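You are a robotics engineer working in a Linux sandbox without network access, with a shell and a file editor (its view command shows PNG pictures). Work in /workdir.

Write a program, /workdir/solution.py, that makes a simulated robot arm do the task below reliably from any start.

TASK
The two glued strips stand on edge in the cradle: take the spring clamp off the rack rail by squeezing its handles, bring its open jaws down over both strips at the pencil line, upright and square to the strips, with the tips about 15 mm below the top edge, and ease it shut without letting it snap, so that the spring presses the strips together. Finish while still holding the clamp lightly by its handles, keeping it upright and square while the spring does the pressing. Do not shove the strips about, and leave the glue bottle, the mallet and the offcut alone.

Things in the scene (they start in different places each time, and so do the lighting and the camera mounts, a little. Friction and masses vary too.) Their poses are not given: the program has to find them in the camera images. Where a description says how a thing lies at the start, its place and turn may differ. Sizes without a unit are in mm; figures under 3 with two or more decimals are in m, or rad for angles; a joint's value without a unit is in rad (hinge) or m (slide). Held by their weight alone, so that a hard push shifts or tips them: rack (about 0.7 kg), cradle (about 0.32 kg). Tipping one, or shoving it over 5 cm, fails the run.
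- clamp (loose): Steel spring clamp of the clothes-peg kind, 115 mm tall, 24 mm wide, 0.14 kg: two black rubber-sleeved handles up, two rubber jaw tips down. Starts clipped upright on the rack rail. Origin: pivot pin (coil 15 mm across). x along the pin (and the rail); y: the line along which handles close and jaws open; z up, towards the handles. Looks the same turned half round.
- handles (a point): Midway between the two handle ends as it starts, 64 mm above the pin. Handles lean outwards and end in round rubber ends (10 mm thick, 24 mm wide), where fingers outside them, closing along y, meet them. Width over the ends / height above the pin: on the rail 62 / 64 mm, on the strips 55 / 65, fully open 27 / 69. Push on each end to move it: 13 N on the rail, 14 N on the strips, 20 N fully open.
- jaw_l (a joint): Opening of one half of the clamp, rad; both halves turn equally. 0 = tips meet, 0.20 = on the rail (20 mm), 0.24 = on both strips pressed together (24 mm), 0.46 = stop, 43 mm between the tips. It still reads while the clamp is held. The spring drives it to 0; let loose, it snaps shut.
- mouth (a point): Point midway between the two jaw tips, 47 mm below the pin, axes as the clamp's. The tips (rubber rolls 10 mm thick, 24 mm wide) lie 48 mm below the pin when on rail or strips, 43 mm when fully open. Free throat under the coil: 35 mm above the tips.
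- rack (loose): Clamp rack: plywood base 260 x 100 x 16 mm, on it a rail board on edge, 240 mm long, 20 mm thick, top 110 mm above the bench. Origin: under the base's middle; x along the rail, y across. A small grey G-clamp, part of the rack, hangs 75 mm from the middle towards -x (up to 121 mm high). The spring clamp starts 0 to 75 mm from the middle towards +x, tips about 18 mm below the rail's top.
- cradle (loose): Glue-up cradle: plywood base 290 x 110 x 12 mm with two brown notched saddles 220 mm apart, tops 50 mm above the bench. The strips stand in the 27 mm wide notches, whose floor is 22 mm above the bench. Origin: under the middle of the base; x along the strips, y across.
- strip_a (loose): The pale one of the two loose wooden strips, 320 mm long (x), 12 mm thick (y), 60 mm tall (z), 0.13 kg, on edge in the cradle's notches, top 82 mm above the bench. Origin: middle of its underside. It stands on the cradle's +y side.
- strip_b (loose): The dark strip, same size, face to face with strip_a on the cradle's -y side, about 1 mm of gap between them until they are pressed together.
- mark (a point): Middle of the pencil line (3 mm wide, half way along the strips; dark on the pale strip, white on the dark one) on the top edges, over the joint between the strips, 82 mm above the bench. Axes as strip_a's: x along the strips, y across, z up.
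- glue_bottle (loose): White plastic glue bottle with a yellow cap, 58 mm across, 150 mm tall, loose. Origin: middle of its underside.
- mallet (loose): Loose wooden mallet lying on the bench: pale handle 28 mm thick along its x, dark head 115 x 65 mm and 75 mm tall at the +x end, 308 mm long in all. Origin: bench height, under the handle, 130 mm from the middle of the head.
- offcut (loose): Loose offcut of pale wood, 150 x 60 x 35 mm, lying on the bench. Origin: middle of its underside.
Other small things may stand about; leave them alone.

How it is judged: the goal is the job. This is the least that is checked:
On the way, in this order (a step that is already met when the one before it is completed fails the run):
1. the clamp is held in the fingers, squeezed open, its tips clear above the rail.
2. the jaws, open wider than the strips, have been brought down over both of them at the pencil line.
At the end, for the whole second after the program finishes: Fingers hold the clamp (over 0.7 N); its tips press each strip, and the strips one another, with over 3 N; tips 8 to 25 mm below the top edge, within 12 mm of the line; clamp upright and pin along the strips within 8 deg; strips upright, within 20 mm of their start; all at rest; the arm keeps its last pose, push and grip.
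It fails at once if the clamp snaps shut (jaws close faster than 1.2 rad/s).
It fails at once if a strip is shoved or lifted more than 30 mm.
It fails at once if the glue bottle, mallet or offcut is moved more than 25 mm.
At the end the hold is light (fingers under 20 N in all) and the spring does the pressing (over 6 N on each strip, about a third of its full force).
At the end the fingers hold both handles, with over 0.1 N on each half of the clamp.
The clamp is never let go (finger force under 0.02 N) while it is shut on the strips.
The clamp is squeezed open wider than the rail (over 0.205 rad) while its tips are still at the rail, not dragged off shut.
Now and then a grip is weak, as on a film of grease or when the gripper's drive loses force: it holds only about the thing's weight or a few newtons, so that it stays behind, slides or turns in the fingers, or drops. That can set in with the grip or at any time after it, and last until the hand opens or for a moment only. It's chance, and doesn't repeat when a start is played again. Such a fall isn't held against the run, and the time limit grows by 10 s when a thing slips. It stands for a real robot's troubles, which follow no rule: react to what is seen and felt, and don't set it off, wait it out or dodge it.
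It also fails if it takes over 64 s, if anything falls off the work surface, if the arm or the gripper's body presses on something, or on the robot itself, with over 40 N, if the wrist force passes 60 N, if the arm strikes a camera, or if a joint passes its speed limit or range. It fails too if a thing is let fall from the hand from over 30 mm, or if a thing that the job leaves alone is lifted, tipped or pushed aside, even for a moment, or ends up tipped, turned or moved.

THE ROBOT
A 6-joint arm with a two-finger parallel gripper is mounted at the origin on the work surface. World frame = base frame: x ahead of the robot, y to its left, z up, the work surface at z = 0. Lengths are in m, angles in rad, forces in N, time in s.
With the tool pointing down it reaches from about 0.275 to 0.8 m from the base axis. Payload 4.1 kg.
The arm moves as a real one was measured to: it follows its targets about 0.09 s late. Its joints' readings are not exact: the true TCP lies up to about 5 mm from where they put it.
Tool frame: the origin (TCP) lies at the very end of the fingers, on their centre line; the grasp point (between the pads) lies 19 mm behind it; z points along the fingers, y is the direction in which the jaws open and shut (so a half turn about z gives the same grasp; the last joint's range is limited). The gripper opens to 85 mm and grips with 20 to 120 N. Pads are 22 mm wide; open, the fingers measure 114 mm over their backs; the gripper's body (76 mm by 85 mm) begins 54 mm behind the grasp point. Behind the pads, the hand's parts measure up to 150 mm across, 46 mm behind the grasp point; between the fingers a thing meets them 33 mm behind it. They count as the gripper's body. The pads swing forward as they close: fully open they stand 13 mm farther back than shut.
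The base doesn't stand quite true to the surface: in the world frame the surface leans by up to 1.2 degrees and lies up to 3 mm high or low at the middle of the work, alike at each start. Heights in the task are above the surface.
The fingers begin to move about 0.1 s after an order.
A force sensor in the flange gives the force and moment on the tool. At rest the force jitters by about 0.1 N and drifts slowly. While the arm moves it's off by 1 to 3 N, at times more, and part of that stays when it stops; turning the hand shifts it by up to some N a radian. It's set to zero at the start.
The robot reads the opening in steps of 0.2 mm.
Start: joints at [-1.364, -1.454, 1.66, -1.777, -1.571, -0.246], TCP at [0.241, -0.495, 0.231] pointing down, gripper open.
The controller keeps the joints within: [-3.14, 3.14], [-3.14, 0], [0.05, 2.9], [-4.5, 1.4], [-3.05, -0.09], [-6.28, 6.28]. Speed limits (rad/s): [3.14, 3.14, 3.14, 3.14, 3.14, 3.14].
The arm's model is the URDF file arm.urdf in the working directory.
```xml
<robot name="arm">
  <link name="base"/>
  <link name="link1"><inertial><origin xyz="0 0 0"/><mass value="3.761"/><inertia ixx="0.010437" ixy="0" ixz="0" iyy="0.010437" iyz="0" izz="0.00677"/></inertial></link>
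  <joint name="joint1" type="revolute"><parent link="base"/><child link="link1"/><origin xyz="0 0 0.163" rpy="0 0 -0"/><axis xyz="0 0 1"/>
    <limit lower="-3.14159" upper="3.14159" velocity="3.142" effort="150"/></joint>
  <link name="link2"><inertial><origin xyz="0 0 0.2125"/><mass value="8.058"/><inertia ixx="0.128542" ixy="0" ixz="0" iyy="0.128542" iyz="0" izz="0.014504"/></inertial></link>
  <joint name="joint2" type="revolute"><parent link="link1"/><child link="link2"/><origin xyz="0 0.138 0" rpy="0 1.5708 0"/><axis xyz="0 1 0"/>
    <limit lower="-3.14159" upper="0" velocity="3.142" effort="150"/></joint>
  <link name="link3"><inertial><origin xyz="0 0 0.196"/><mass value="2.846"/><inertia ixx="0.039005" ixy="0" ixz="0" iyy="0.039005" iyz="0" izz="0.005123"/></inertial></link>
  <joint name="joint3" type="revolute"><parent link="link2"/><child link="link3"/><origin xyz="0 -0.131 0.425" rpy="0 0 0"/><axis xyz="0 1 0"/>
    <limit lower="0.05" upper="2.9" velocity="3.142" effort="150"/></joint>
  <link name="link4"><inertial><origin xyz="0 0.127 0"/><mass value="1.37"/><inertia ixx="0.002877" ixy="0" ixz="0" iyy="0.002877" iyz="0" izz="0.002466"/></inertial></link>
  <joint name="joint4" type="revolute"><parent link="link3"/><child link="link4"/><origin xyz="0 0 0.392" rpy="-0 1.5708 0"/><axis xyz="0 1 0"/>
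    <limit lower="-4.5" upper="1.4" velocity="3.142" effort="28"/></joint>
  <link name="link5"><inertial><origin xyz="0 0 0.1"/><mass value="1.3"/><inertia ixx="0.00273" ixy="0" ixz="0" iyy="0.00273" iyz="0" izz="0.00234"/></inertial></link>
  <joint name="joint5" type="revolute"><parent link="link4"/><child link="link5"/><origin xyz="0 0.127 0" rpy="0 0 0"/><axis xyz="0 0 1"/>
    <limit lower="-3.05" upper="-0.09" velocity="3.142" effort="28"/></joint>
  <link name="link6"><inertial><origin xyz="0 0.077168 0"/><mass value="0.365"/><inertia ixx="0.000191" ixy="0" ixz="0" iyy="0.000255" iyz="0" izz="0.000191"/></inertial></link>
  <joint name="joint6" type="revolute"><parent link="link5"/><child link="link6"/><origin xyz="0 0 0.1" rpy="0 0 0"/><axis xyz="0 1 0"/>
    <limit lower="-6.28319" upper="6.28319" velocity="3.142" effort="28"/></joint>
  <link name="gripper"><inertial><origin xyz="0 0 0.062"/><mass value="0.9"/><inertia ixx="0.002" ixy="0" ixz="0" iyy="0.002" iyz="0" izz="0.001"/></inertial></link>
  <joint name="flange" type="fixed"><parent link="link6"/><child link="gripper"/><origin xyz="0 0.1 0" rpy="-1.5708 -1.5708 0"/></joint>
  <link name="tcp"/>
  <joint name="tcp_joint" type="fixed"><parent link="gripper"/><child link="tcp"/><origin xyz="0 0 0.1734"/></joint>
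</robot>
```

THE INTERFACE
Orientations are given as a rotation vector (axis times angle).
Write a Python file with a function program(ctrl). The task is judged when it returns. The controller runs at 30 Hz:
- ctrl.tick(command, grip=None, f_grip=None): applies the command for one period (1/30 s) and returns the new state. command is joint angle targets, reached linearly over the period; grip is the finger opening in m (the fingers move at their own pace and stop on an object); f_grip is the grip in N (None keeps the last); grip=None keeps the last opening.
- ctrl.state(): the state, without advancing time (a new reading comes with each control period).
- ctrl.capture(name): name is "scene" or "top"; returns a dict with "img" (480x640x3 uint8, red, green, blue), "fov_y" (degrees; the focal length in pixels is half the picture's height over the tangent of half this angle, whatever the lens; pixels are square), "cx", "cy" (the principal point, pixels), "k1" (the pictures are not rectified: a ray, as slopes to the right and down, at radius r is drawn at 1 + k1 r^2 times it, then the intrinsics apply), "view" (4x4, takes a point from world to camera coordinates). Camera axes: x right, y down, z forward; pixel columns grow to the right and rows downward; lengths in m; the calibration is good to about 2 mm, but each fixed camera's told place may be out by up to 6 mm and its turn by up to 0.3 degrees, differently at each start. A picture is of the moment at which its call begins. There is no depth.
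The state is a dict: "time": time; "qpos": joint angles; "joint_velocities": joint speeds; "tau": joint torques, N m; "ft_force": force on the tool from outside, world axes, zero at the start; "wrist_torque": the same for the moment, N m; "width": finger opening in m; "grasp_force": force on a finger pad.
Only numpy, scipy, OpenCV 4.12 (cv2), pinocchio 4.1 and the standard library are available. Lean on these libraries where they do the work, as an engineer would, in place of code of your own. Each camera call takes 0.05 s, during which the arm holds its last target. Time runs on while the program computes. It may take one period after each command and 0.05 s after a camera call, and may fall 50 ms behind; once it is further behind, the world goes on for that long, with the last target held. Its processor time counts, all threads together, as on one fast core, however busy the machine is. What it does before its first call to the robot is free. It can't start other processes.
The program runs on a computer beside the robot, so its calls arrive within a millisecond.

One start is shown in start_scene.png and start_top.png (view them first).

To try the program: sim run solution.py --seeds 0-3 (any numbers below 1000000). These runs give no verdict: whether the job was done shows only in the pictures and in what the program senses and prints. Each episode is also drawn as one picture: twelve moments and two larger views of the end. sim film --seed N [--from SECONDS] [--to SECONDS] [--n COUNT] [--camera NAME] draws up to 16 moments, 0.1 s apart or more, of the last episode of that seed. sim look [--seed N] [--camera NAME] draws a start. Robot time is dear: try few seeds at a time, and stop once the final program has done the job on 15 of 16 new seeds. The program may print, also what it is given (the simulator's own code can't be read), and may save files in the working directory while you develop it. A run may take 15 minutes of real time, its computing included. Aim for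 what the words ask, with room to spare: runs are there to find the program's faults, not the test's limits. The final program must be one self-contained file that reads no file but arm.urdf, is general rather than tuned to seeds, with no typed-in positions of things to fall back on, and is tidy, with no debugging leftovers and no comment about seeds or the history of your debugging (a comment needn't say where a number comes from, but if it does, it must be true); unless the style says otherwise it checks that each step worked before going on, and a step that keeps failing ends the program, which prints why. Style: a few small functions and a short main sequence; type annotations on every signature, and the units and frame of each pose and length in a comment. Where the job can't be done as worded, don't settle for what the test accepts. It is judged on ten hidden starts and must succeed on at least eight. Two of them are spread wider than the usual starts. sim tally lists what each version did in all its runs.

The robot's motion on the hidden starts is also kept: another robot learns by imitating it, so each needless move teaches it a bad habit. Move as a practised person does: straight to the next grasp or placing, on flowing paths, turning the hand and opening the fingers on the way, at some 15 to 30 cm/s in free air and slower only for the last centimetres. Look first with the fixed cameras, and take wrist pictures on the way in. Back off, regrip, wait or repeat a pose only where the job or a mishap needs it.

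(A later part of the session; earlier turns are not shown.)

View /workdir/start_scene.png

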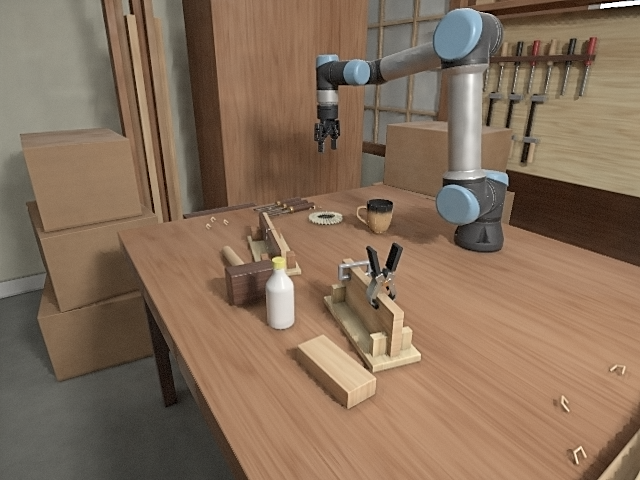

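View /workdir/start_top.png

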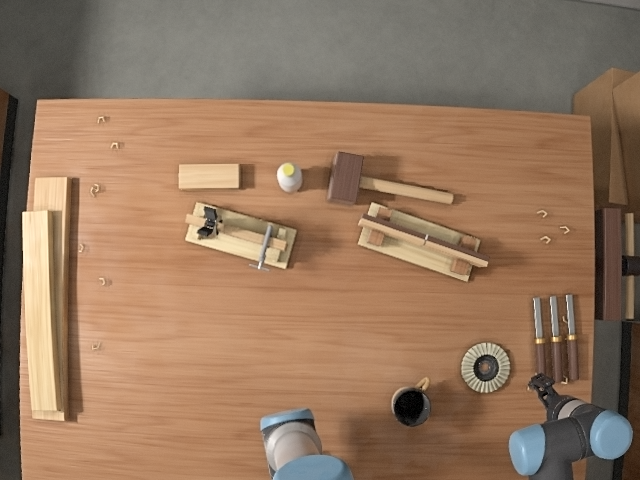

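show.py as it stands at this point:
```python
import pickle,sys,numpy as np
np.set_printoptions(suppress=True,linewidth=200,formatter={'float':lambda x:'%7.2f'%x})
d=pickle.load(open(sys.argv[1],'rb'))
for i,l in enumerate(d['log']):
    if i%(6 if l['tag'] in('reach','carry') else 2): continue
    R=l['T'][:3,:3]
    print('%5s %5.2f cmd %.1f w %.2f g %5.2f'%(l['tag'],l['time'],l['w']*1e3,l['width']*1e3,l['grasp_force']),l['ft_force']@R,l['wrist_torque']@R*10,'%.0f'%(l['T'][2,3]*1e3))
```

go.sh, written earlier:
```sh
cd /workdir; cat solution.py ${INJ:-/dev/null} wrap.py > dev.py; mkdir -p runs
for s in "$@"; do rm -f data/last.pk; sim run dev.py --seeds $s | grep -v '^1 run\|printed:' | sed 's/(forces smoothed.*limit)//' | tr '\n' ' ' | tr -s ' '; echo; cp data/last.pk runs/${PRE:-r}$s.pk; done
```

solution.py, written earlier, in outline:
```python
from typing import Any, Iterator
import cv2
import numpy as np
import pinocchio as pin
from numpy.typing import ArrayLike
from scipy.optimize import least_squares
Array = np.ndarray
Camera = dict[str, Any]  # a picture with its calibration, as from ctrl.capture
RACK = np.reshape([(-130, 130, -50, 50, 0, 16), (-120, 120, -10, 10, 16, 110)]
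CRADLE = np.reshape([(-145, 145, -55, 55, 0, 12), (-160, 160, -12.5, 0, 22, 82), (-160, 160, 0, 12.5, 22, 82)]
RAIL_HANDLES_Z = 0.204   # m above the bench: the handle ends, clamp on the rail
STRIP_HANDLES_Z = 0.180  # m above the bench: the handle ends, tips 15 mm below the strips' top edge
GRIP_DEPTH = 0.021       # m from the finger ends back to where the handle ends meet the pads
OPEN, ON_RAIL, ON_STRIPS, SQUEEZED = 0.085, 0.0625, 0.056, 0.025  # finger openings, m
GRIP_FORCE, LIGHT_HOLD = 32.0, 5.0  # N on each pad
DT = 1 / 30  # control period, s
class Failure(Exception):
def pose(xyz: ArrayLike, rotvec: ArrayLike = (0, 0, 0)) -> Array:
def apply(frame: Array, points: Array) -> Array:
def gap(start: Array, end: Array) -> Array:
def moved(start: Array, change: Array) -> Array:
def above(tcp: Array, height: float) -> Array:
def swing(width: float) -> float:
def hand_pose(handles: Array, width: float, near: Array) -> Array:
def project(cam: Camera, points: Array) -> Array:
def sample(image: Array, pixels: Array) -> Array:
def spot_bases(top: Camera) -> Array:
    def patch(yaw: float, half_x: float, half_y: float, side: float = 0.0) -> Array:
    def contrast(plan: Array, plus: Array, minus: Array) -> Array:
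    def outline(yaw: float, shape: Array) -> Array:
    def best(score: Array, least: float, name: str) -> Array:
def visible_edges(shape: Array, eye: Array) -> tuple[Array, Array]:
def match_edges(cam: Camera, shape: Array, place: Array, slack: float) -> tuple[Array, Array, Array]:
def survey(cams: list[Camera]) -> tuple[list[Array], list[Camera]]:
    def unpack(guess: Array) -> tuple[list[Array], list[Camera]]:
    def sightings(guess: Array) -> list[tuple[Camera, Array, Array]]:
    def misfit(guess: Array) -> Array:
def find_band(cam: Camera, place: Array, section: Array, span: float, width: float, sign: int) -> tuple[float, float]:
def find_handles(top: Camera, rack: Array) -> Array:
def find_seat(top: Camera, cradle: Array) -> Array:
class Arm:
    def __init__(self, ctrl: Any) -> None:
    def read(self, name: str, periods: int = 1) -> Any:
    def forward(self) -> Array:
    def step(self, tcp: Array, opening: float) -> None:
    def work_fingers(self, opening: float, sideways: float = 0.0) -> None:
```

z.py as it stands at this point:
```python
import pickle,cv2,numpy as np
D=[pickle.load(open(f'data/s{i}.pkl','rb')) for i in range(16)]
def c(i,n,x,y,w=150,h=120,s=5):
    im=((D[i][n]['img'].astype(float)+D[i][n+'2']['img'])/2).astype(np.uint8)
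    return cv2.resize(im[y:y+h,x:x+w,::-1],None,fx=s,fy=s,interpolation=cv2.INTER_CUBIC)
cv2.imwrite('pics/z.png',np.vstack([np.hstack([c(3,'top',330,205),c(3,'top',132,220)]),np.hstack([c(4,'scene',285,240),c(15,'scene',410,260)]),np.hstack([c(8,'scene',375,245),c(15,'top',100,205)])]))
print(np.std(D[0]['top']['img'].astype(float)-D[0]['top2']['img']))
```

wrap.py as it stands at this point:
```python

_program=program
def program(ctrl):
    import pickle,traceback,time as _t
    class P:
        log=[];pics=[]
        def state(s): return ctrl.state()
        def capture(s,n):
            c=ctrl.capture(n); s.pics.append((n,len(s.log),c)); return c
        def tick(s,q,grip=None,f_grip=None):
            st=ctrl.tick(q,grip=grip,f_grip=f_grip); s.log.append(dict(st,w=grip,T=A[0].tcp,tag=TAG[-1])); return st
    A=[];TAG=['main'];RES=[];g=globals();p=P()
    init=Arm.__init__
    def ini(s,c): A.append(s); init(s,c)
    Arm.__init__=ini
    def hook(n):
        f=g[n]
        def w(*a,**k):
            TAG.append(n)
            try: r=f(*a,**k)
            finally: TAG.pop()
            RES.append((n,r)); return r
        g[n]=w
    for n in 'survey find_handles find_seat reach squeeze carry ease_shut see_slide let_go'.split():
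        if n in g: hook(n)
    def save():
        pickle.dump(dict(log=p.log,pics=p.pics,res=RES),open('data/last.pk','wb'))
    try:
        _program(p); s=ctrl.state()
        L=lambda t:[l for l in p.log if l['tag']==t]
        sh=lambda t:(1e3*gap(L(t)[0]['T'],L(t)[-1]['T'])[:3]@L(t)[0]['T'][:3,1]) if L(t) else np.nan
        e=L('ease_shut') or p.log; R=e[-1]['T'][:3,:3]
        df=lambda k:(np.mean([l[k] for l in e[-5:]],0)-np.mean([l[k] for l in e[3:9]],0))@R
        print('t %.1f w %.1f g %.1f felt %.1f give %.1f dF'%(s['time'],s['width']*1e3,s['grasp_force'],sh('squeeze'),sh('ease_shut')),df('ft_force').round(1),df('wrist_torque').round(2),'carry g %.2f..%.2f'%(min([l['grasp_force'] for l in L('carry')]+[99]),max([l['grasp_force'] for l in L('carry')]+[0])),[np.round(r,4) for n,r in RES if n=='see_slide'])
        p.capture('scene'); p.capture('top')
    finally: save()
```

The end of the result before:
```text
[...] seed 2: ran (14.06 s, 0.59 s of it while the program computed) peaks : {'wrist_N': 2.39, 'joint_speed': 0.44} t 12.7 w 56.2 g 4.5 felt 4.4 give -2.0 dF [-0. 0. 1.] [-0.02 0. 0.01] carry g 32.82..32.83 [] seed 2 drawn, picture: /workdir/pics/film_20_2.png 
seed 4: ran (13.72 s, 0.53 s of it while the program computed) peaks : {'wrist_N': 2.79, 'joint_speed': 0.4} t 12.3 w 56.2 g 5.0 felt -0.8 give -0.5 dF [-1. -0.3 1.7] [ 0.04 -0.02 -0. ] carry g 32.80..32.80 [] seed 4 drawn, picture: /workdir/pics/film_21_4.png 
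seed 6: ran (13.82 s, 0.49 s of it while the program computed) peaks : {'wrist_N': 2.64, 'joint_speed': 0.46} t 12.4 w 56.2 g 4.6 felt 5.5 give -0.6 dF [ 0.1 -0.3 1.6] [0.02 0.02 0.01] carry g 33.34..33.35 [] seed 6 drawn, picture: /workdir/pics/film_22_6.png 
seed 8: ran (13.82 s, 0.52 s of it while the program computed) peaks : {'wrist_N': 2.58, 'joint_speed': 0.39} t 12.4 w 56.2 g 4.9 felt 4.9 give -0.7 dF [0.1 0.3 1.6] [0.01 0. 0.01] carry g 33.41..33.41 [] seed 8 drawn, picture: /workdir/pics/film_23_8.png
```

```bash
cd /workdir; cat > ends.py <<'E'
import sys,pickle
from solution import *
def m(ims,n):
    ims=ims+[ims[0]*0]*(-len(ims)%n); return np.vstack([np.hstack(ims[i:i+n]) for i in range(0,len(ims),n)])
o=[]
for f in sys.argv[2:]:
    d=pickle.load(open(f'runs/{f}.pk','rb')); r=dict(d['res']); v=r['survey'][1][1]; T=r['find_seat']@pose((0,0,-STRIP_HANDLES_Z))
    sc=[c for n,i,c in d['pics'] if n=='scene']
    for c in sc[-int(sys.argv[1]):]:
        a,b=project(v,apply(T,np.array([(0,0,.115),(0,0,.2)]))); s=210/np.linalg.norm(a-b); off=np.array([200,220])-s*a
        im=cv2.warpAffine(c['img'][...,::-1],np.array([[s,0,off[0]],[0,s,off[1]]]),(400,420),flags=cv2.INTER_CUBIC)
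        for u in project(v,apply(T,np.array([(x,-.017,.067) for x in(-.012,0,.012)]+[(.013,0,.115)])))*s+off: cv2.circle(im,tuple(np.rint(u).astype(int).tolist()),2,(0,255,0),-1)
        cv2.putText(im,f,(5,20),0,.7,(255,255,255),2); o.append(im)
cv2.imwrite('pics/z.png',m(o,4))
E
python3 ends.py 2 r0 r1 r2 r4 r6 r8; python3 show.py runs/r6.pk | grep -v reach
```

View /workdir/pics/z.png

```text
squeeze  4.89 cmd 82.7 w 84.92 g  0.00 [   0.79   -1.36    0.10] [  -0.12   -0.04    0.08] 168
squeeze  4.96 cmd 80.3 w 83.95 g  0.00 [   0.91   -1.20    0.13] [  -0.06    0.06   -0.13] 169
squeeze  5.03 cmd 78.0 w 81.64 g  0.00 [   0.97   -0.55   -0.57] [  -0.09    0.10   -0.12] 169
squeeze  5.09 cmd 75.7 w 79.32 g  0.00 [   1.32   -0.81    0.20] [   0.08    0.14   -0.16] 170
squeeze  5.16 cmd 73.3 w 77.01 g  0.00 [   1.22   -1.33    0.57] [   0.12    0.18   -0.12] 171
squeeze  5.22 cmd 71.0 w 74.69 g  0.00 [   1.52   -0.64    0.38] [  -0.03    0.25   -0.23] 172
squeeze  5.29 cmd 68.7 w 72.38 g  0.33 [   0.85   -0.63   -0.19] [  -1.31    0.12   -0.15] 173
squeeze  5.36 cmd 66.3 w 69.87 g  0.08 [   0.68   -1.35    0.76] [  -0.13    0.10   -0.17] 173
squeeze  5.42 cmd 64.0 w 67.55 g  0.00 [   0.94   -1.80   -0.28] [   0.03    0.04    0.24] 174
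squeeze  5.49 cmd 61.7 w 65.23 g  0.00 [   1.57   -1.39   -0.73] [  -0.60    0.10   -0.10] 174
squeeze  5.56 cmd 59.3 w 62.92 g  0.00 [   2.19   -1.50   -0.30] [  -0.03    0.34   -0.16] 175
squeeze  5.62 cmd 57.0 w 60.80 g  9.17 [   1.37   -2.16    0.66] [   0.98   -0.09    0.13] 175
squeeze  5.69 cmd 54.0 w 58.48 g 13.25 [   1.17   -1.65    1.05] [   0.28    0.26    0.11] 176
squeeze  5.76 cmd 50.3 w 56.16 g 13.74 [   0.57   -0.86    1.19] [   0.01    0.09   -0.01] 177
squeeze  5.83 cmd 46.7 w 52.69 g 14.53 [   1.46   -1.19    1.80] [   0.08    0.29   -0.19] 177
squeeze  5.89 cmd 43.0 w 49.02 g 15.28 [   1.52   -2.16    2.08] [   0.33    0.28   -0.00] 178
squeeze  5.96 cmd 39.3 w 45.35 g 16.03 [   0.93   -1.56    1.91] [   0.38    0.26    0.12] 179
squeeze  6.03 cmd 35.7 w 41.69 g 16.78 [   0.91   -1.34    2.10] [   0.38    0.04    0.11] 179
squeeze  6.09 cmd 32.0 w 38.02 g 17.52 [   1.10   -1.48    1.09] [   0.25    0.08    0.12] 179
squeeze  6.16 cmd 28.3 w 34.35 g 18.26 [   0.65   -1.55    1.58] [   0.26    0.07    0.10] 180
squeeze  6.22 cmd 24.7 w 30.88 g 19.00 [   0.96   -1.71    1.72] [   0.24    0.10    0.07] 180
squeeze  6.29 cmd 21.0 w 27.21 g 19.76 [   0.40   -1.62    1.24] [   0.18    0.02    0.25] 180
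squeeze  6.36 cmd 19.2 w 24.51 g 33.35 [   0.28   -1.78    1.75] [   0.39    0.05    0.21] 180
squeeze  6.42 cmd 19.2 w 24.51 g 33.34 [   0.64   -1.16    1.94] [   0.18    0.12    0.02] 180
carry  6.67 cmd 19.2 w 24.51 g 33.34 [   0.82   -1.11    2.39] [   0.29    0.19    0.02] 183
carry  6.88 cmd 19.2 w 24.51 g 33.34 [   1.49   -1.79    1.81] [   0.05    0.11   -0.04] 201
carry  7.08 cmd 19.2 w 24.51 g 33.34 [   0.49   -0.14    1.56] [   0.03   -0.10   -0.16] 230
carry  7.28 cmd 19.2 w 24.51 g 33.35 [   0.82   -1.35    1.06] [  -0.30   -0.58   -0.06] 253
carry  7.47 cmd 19.2 w 24.51 g 33.35 [   0.79   -1.97    1.45] [  -0.31   -0.64    0.08] 260
carry  7.67 cmd 19.2 w 24.51 g 33.34 [  -0.29   -1.90    1.89] [  -0.29   -0.74    0.24] 261
carry  7.88 cmd 19.2 w 24.51 g 33.34 [   0.07   -1.30    0.06] [  -0.43   -0.71    0.21] 261
carry  8.07 cmd 19.2 w 24.51 g 33.34 [   2.28   -1.65    1.72] [  -0.32   -0.37    0.10] 261
carry  8.28 cmd 19.2 w 24.51 g 33.34 [   0.21   -1.82    1.37] [  -0.41   -0.28   -0.05] 262
carry  8.47 cmd 19.2 w 24.51 g 33.34 [  -0.58   -1.04    0.69] [   0.25   -0.06    0.28] 262
carry  8.68 cmd 19.2 w 24.51 g 33.34 [   1.38   -3.47    1.32] [   0.69    0.23    0.25] 262
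carry  8.88 cmd 19.2 w 24.51 g 33.34 [   1.55   -2.28    0.80] [   0.67    0.62    0.01] 263
carry  9.07 cmd 19.2 w 24.51 g 33.34 [   1.37   -3.72    1.02] [   1.06    0.65    0.27] 263
carry  9.28 cmd 19.2 w 24.51 g 33.34 [   1.70   -3.33    0.77] [   0.92    0.62    0.29] 255
carry  9.47 cmd 19.2 w 24.51 g 33.34 [   0.98   -2.01    0.73] [   0.88    0.55    0.13] 236
carry  9.68 cmd 19.2 w 24.51 g 33.34 [   1.77   -2.08    0.44] [   0.37    0.68   -0.04] 211
carry  9.88 cmd 19.2 w 24.51 g 33.34 [   0.62   -2.04    1.26] [   0.30    0.35    0.10] 186
carry 10.07 cmd 19.2 w 24.51 g 33.34 [   0.87   -2.24    0.31] [   0.21    0.14    0.26] 169
carry 10.28 cmd 19.2 w 24.51 g 33.34 [   1.06   -3.25    1.33] [   0.54    0.27    0.38] 164
ease_shut 10.46 cmd 20.2 w 24.51 g 33.34 [   1.69   -2.35    1.09] [   0.30    0.26    0.03] 163
ease_shut 10.53 cmd 22.2 w 24.51 g 33.34 [   1.66   -2.49    0.67] [   0.27    0.29    0.05] 163
ease_shut 10.59 cmd 24.2 w 24.51 g 33.34 [   2.10   -2.40    0.66] [   0.30    0.30    0.02] 163
ease_shut 10.66 cmd 26.2 w 24.51 g 33.34 [   1.93   -2.41    0.40] [   0.12    0.23   -0.01] 163
ease_shut 10.72 cmd 28.2 w 25.09 g 19.87 [   2.16   -2.21    0.56] [   0.23    0.24   -0.08] 163
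ease_shut 10.79 cmd 30.2 w 27.21 g 19.36 [   2.07   -2.12    0.41] [   0.03    0.30   -0.11] 163
ease_shut 10.86 cmd 32.2 w 29.14 g 18.94 [   1.75   -2.36    0.55] [   0.17    0.30   -0.06] 163
ease_shut 10.93 cmd 34.2 w 31.07 g 18.54 [   1.96   -2.16    0.48] [   0.18    0.40   -0.09] 162
ease_shut 10.99 cmd 36.2 w 33.20 g 18.13 [   1.89   -1.87    0.70] [   0.23    0.50   -0.09] 162
ease_shut 11.06 cmd 38.2 w 35.13 g 17.73 [   1.73   -2.11    0.73] [   0.33    0.37   -0.04] 162
ease_shut 11.12 cmd 40.2 w 37.06 g 17.33 [   2.17   -2.43    0.61] [   0.31    0.39   -0.03] 162
ease_shut 11.19 cmd 42.2 w 39.18 g 16.93 [   2.08   -2.58    0.81] [   0.44    0.39    0.09] 161
ease_shut 11.26 cmd 44.2 w 41.11 g 16.53 [   1.47   -2.81    0.81] [   0.42    0.15    0.23] 161
ease_shut 11.32 cmd 46.2 w 43.04 g 16.12 [   1.64   -2.74    0.16] [   0.31    0.37    0.14] 161
ease_shut 11.39 cmd 48.2 w 45.16 g 15.72 [   1.83   -2.46    0.48] [   0.33    0.34    0.02] 160
ease_shut 11.46 cmd 50.0 w 47.09 g 15.32 [   1.63   -2.65    0.21] [   0.29    0.14    0.11] 160
ease_shut 11.53 cmd 50.0 w 49.02 g 14.88 [   1.46   -3.03    0.80] [   0.78    0.14    0.22] 160
ease_shut 11.59 cmd 51.5 w 49.99 g 14.71 [   1.59   -3.05    0.59] [   0.97    0.21    0.27] 160
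ease_shut 11.66 cmd 51.5 w 50.57 g 14.59 [   1.58   -3.62    0.74] [   1.12    0.27    0.30] 160
ease_shut 11.72 cmd 52.8 w 51.53 g 14.36 [   1.36   -3.51    0.43] [   1.26    0.13    0.26] 160
ease_shut 11.79 cmd 53.0 w 52.11 g 14.24 [   1.66   -3.20    0.56] [   1.39    0.10    0.24] 160
ease_shut 11.86 cmd 54.1 w 53.07 g 14.04 [   1.74   -3.29    0.42] [   1.42    0.15    0.19] 159
ease_shut 11.93 cmd 54.5 w 53.46 g 13.95 [   1.80   -3.47    0.53] [   1.18    0.28    0.23] 159
ease_shut 11.99 cmd 55.3 w 54.43 g 13.13 [   1.87   -2.81    1.11] [   1.05    0.19    0.27] 159
ease_shut 12.06 cmd 55.7 w 54.81 g 11.58 [   1.59   -2.45    0.71] [   0.69    0.21    0.26] 159
ease_shut 12.12 cmd 56.1 w 55.58 g  7.40 [   1.78   -2.57    1.67] [   0.93    0.34    0.15] 159
ease_shut 12.19 cmd 56.2 w 55.78 g  6.52 [   1.71   -2.60    1.93] [   0.54    0.37    0.15] 159
ease_shut 12.26 cmd 56.2 w 56.16 g  5.20 [   1.93   -2.69    1.90] [   0.48    0.36    0.08] 159
ease_shut 12.32 cmd 56.2 w 56.16 g  4.62 [   1.96   -2.75    2.24] [   0.46    0.34    0.07] 159
ease_shut 12.39 cmd 56.2 w 56.16 g  4.62 [   1.98   -2.54    2.08] [   0.42    0.55    0.08] 159
```

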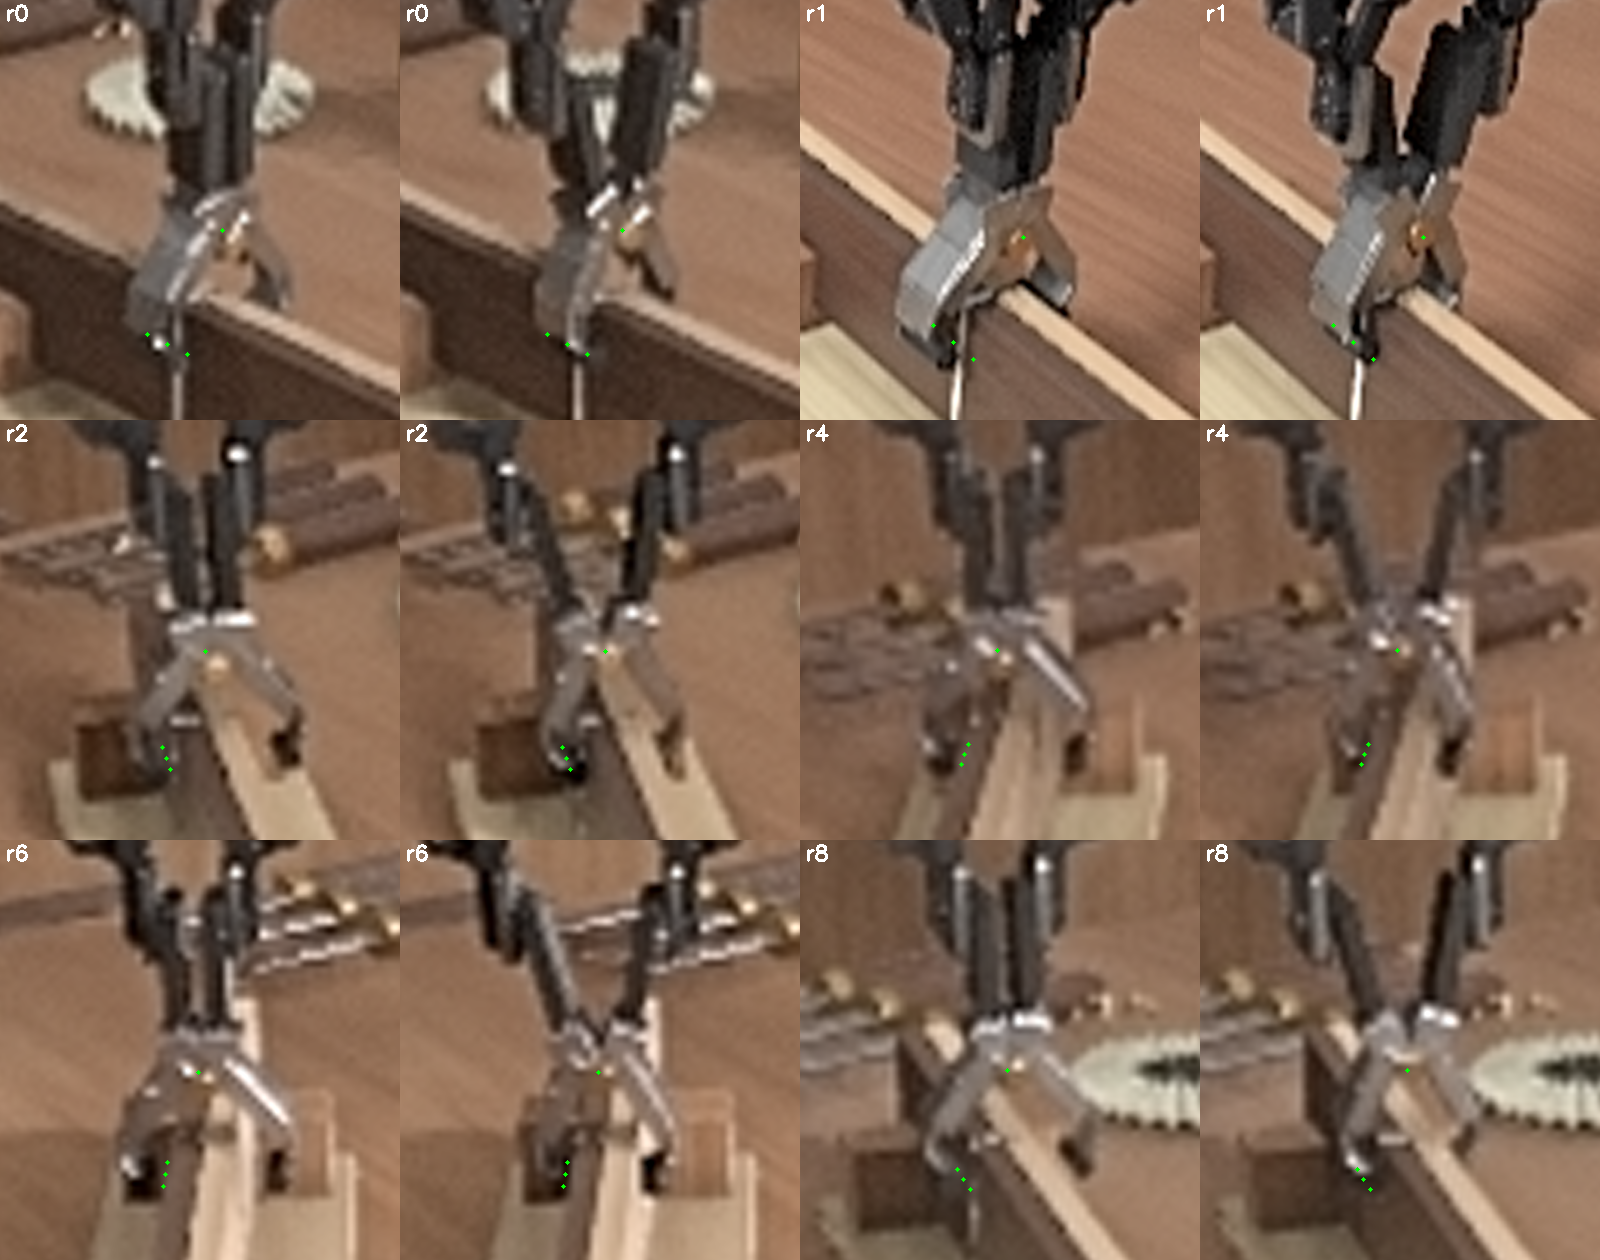

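```bash
cd /workdir; python3 - <<'E'
s=open('wrap.py').read()
s=s.replace("        p.capture('scene'); p.capture('top')","        if not 3<s['grasp_force']<7:\n            for _ in range(30): A[0].step(A[0].tcp,A[0].opening)\n        p.capture('scene'); p.capture('top')")
open('wrap.py','w').write(s)
E
bash go.sh 5 7 9 10 11 12 13 14 15
```

```text
seed 5: ran (12.08 s, 0.55 s of it while the program computed) peaks : {'wrist_N': 2.7, 'joint_speed': 0.37} t 10.7 w 56.4 g 4.3 felt 1.4 give 0.4 dF [-0.6 -0.3 2. ] [ 0.02 -0.03 -0.01] carry g 32.78..32.78 [] seed 5 drawn, picture: /workdir/pics/film_24_5.png 
seed 7: ran (12.22 s, 0.55 s of it while the program computed) peaks : {'wrist_N': 2.78, 'joint_speed': 0.37} t 10.8 w 56.4 g 4.3 felt -0.0 give 0.2 dF [0.1 0.2 1.2] [ 0.04 -0.01 -0. ] carry g 32.63..32.64 [] seed 7 drawn, picture: /workdir/pics/film_25_7.png 
seed 9: ran (11.71 s, 0.54 s of it while the program computed) peaks : {'wrist_N': 3.29, 'joint_speed': 0.29} t 10.3 w 56.2 g 4.6 felt -1.4 give 1.2 dF [ 0.3 -0.7 1.7] [0.03 0. 0. ] carry g 32.00..32.01 [] seed 9 drawn, picture: /workdir/pics/film_26_9.png 
seed 10: ran (13.58 s, 0.55 s of it while the program computed) peaks : {'wrist_N': 2.5, 'joint_speed': 0.39} t 12.2 w 56.2 g 4.8 felt 1.4 give -1.9 dF [ 0.1 -0.1 0.8] [-0.04 -0. -0. ] carry g 32.23..32.24 [] seed 10 drawn, picture: /workdir/pics/film_27_10.png 
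seed 11: ran (13.29 s, 0.53 s of it while the program computed) peaks : {'wrist_N': 2.74, 'joint_speed': 0.47} t 11.9 w 56.2 g 5.0 felt 0.8 give -0.3 dF [ 0.1 -1.2 2.4] [ 0.02 -0.02 -0.01] carry g 33.16..33.17 [] seed 11 drawn, picture: /workdir/pics/film_28_11.png 
seed 12: ran (11.82 s, 0.55 s of it while the program computed) peaks : {'wrist_N': 2.78, 'joint_speed': 0.4} t 10.4 w 56.4 g 4.4 felt 0.8 give 0.3 dF [-0.3 -0.6 1.6] [ 0. -0. -0.01] carry g 32.86..32.87 [] seed 12 drawn, picture: /workdir/pics/film_29_12.png 
seed 13: ran (11.74 s, 0.51 s of it while the program computed) peaks : {'wrist_N': 2.99, 'joint_speed': 0.38} t 10.3 w 56.4 g 4.4 felt 0.8 give 0.4 dF [0.4 0.2 1.5] [ 0.03 -0.01 -0.01] carry g 32.57..32.58 [] seed 13 drawn, picture: /workdir/pics/film_30_13.png 
seed 14: ran (11.46 s, 0.53 s of it while the program computed) peaks : {'wrist_N': 3.12, 'joint_speed': 0.25} t 10.1 w 56.4 g 4.4 felt 0.2 give 0.2 dF [0.2 0.9 1.6] [ 0.04 -0.01 0. ] carry g 32.54..32.54 [] seed 14 drawn, picture: /workdir/pics/film_31_14.png 
seed 15: ran (14.42 s, 0.48 s of it while the program computed) peaks : {'wrist_N': 2.1, 'joint_speed': 0.46} t 13.0 w 56.2 g 4.6 felt 1.4 give -2.2 dF [-0. -0.6 1.2] [-0.03 -0. -0. ] carry g 32.43..32.44 [] seed 15 drawn, picture: /workdir/pics/film_32_15.png
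```

```bash
cd /workdir; cat > t3.py <<'E'
import pickle,time
from solution import *
def m(ims,n):
    ims=ims+[ims[0]*0]*(-len(ims)%n); return np.vstack([np.hstack(ims[i:i+n]) for i in range(0,len(ims),n)])
HALF=np.array([(8,-35),(9,-60),(29,-96),(26.5,-112)])/1000
def sil(cam,T):
    mask=np.zeros(cam['img'].shape[:2],np.uint8)
    rim=np.array([(x,.005*np.cos(a),.005*np.sin(a)) for x in(-.012,.012) for a in np.arange(8)*np.pi/4])
    for side in(-1,1):
        rings=project(cam,apply(T,np.array([(0,side*y,z) for y,z in HALF])[:,None]+rim))
        for pair in zip(rings,rings[1:]): cv2.fillConvexPoly(mask,cv2.convexHull(np.int32(np.vstack(pair)*16)),1,shift=4)
    return mask
o=[]
for s in [0,1,2,4,5,6,7,8,9,10,11,12,13,14,15]:
    d=pickle.load(open(f'runs/r{s}.pk','rb')); r=dict(d['res']); v=r['survey'][1][1]; T=r['find_seat']
    now=[c for n,i,c in d['pics'] if n=='scene'][-2]['img']
    ch=np.log((now+20.)/(v['img']+20.)); sh=ch.mean(2,keepdims=True)
    fg=np.minimum(np.linalg.norm(sh+6*(ch-sh),axis=2)/.9,1)
    def sc(T):
        k=sil(v,T); ring=cv2.dilate(k,np.ones((7,7)))-k
        zs=np.arange(-.03,.0301,.001); sft=project(v,apply(T,np.outer(zs,(0,0,1))+(0,0,-.09)))-project(v,apply(T,np.array((0,0,-.09))))
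        S=[sample(fg,sft[:,None]+np.argwhere(a)[:,::-1]).mean(1) for a in(k,ring)]; S=S[0]-S[1]
        return S.max().round(2),round(zs[S.argmax()]*1e3),S[abs(zs-zs[S.argmax()])>.01].max().round(2)
    t=time.time(); a=max((*sc(T@pose((0,y/1e3,0))),y) for y in range(-6,7,2)); t=time.time()-t
    b=max((*sc(T@pose((0,y/1e3,0),(0,np.radians(g),0))),y,g) for y in range(-6,7,2) for g in range(-12,13,3))
    print(s,*a,'|',*b,round(t,3))
    k=sil(v,T@pose((0,a[3]/1e3,a[1]/1e3))); p,q=project(v,apply(T,np.array([(0,0,-.075),(0,0,0)]))); z=150/np.linalg.norm(p-q); off=160-z*p
    W=lambda im:cv2.warpAffine(np.float32(im),np.array([[z,0,off[0]],[0,z,off[1]]]),(320,320))
    im=cv2.cvtColor(np.uint8(W(fg)*255),cv2.COLOR_GRAY2BGR); cv2.drawContours(im,cv2.findContours(np.uint8(W(k)>.5),1,1)[0],-1,(0,0,255)); o.append(im)
cv2.imwrite('pics/z.png',m(o,5))
E
python3 t3.py
```

View /workdir/pics/z.png

```text
0 0.5 3 0.42 6 | 0.5 5 0.42 4 -3 0.032
1 0.45 2 0.37 -2 | 0.46 6 0.39 -6 -3 0.031
2 0.42 -3 0.34 6 | 0.43 0 0.34 2 -12 0.032
4 0.44 -3 0.37 2 | 0.44 -3 0.37 2 0 0.026
5 0.39 -4 0.33 0 | 0.4 2 0.35 -4 -6 0.031
6 0.48 0 0.38 2 | 0.49 3 0.36 4 -12 0.027
7 0.43 0 0.37 2 | 0.44 5 0.36 -4 -3 0.032
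8 0.52 3 0.43 4 | 0.53 3 0.42 2 -3 0.028
9 0.33 30 0.3 -6 | 0.55 -5 0.5 -4 6 0.031
10 0.45 -3 0.41 6 | 0.46 0 0.41 -4 -9 0.026
11 0.46 -3 0.4 2 | 0.48 -3 0.4 2 -3 0.026
12 0.43 -4 0.37 0 | 0.44 0 0.39 -4 -3 0.031
13 0.42 0 0.37 2 | 0.43 2 0.37 -4 -3 0.032
14 0.45 2 0.41 -2 | 0.45 2 0.41 -2 0 0.035
15 0.33 -9 0.29 4 | 0.35 -13 0.31 4 3 0.027
```

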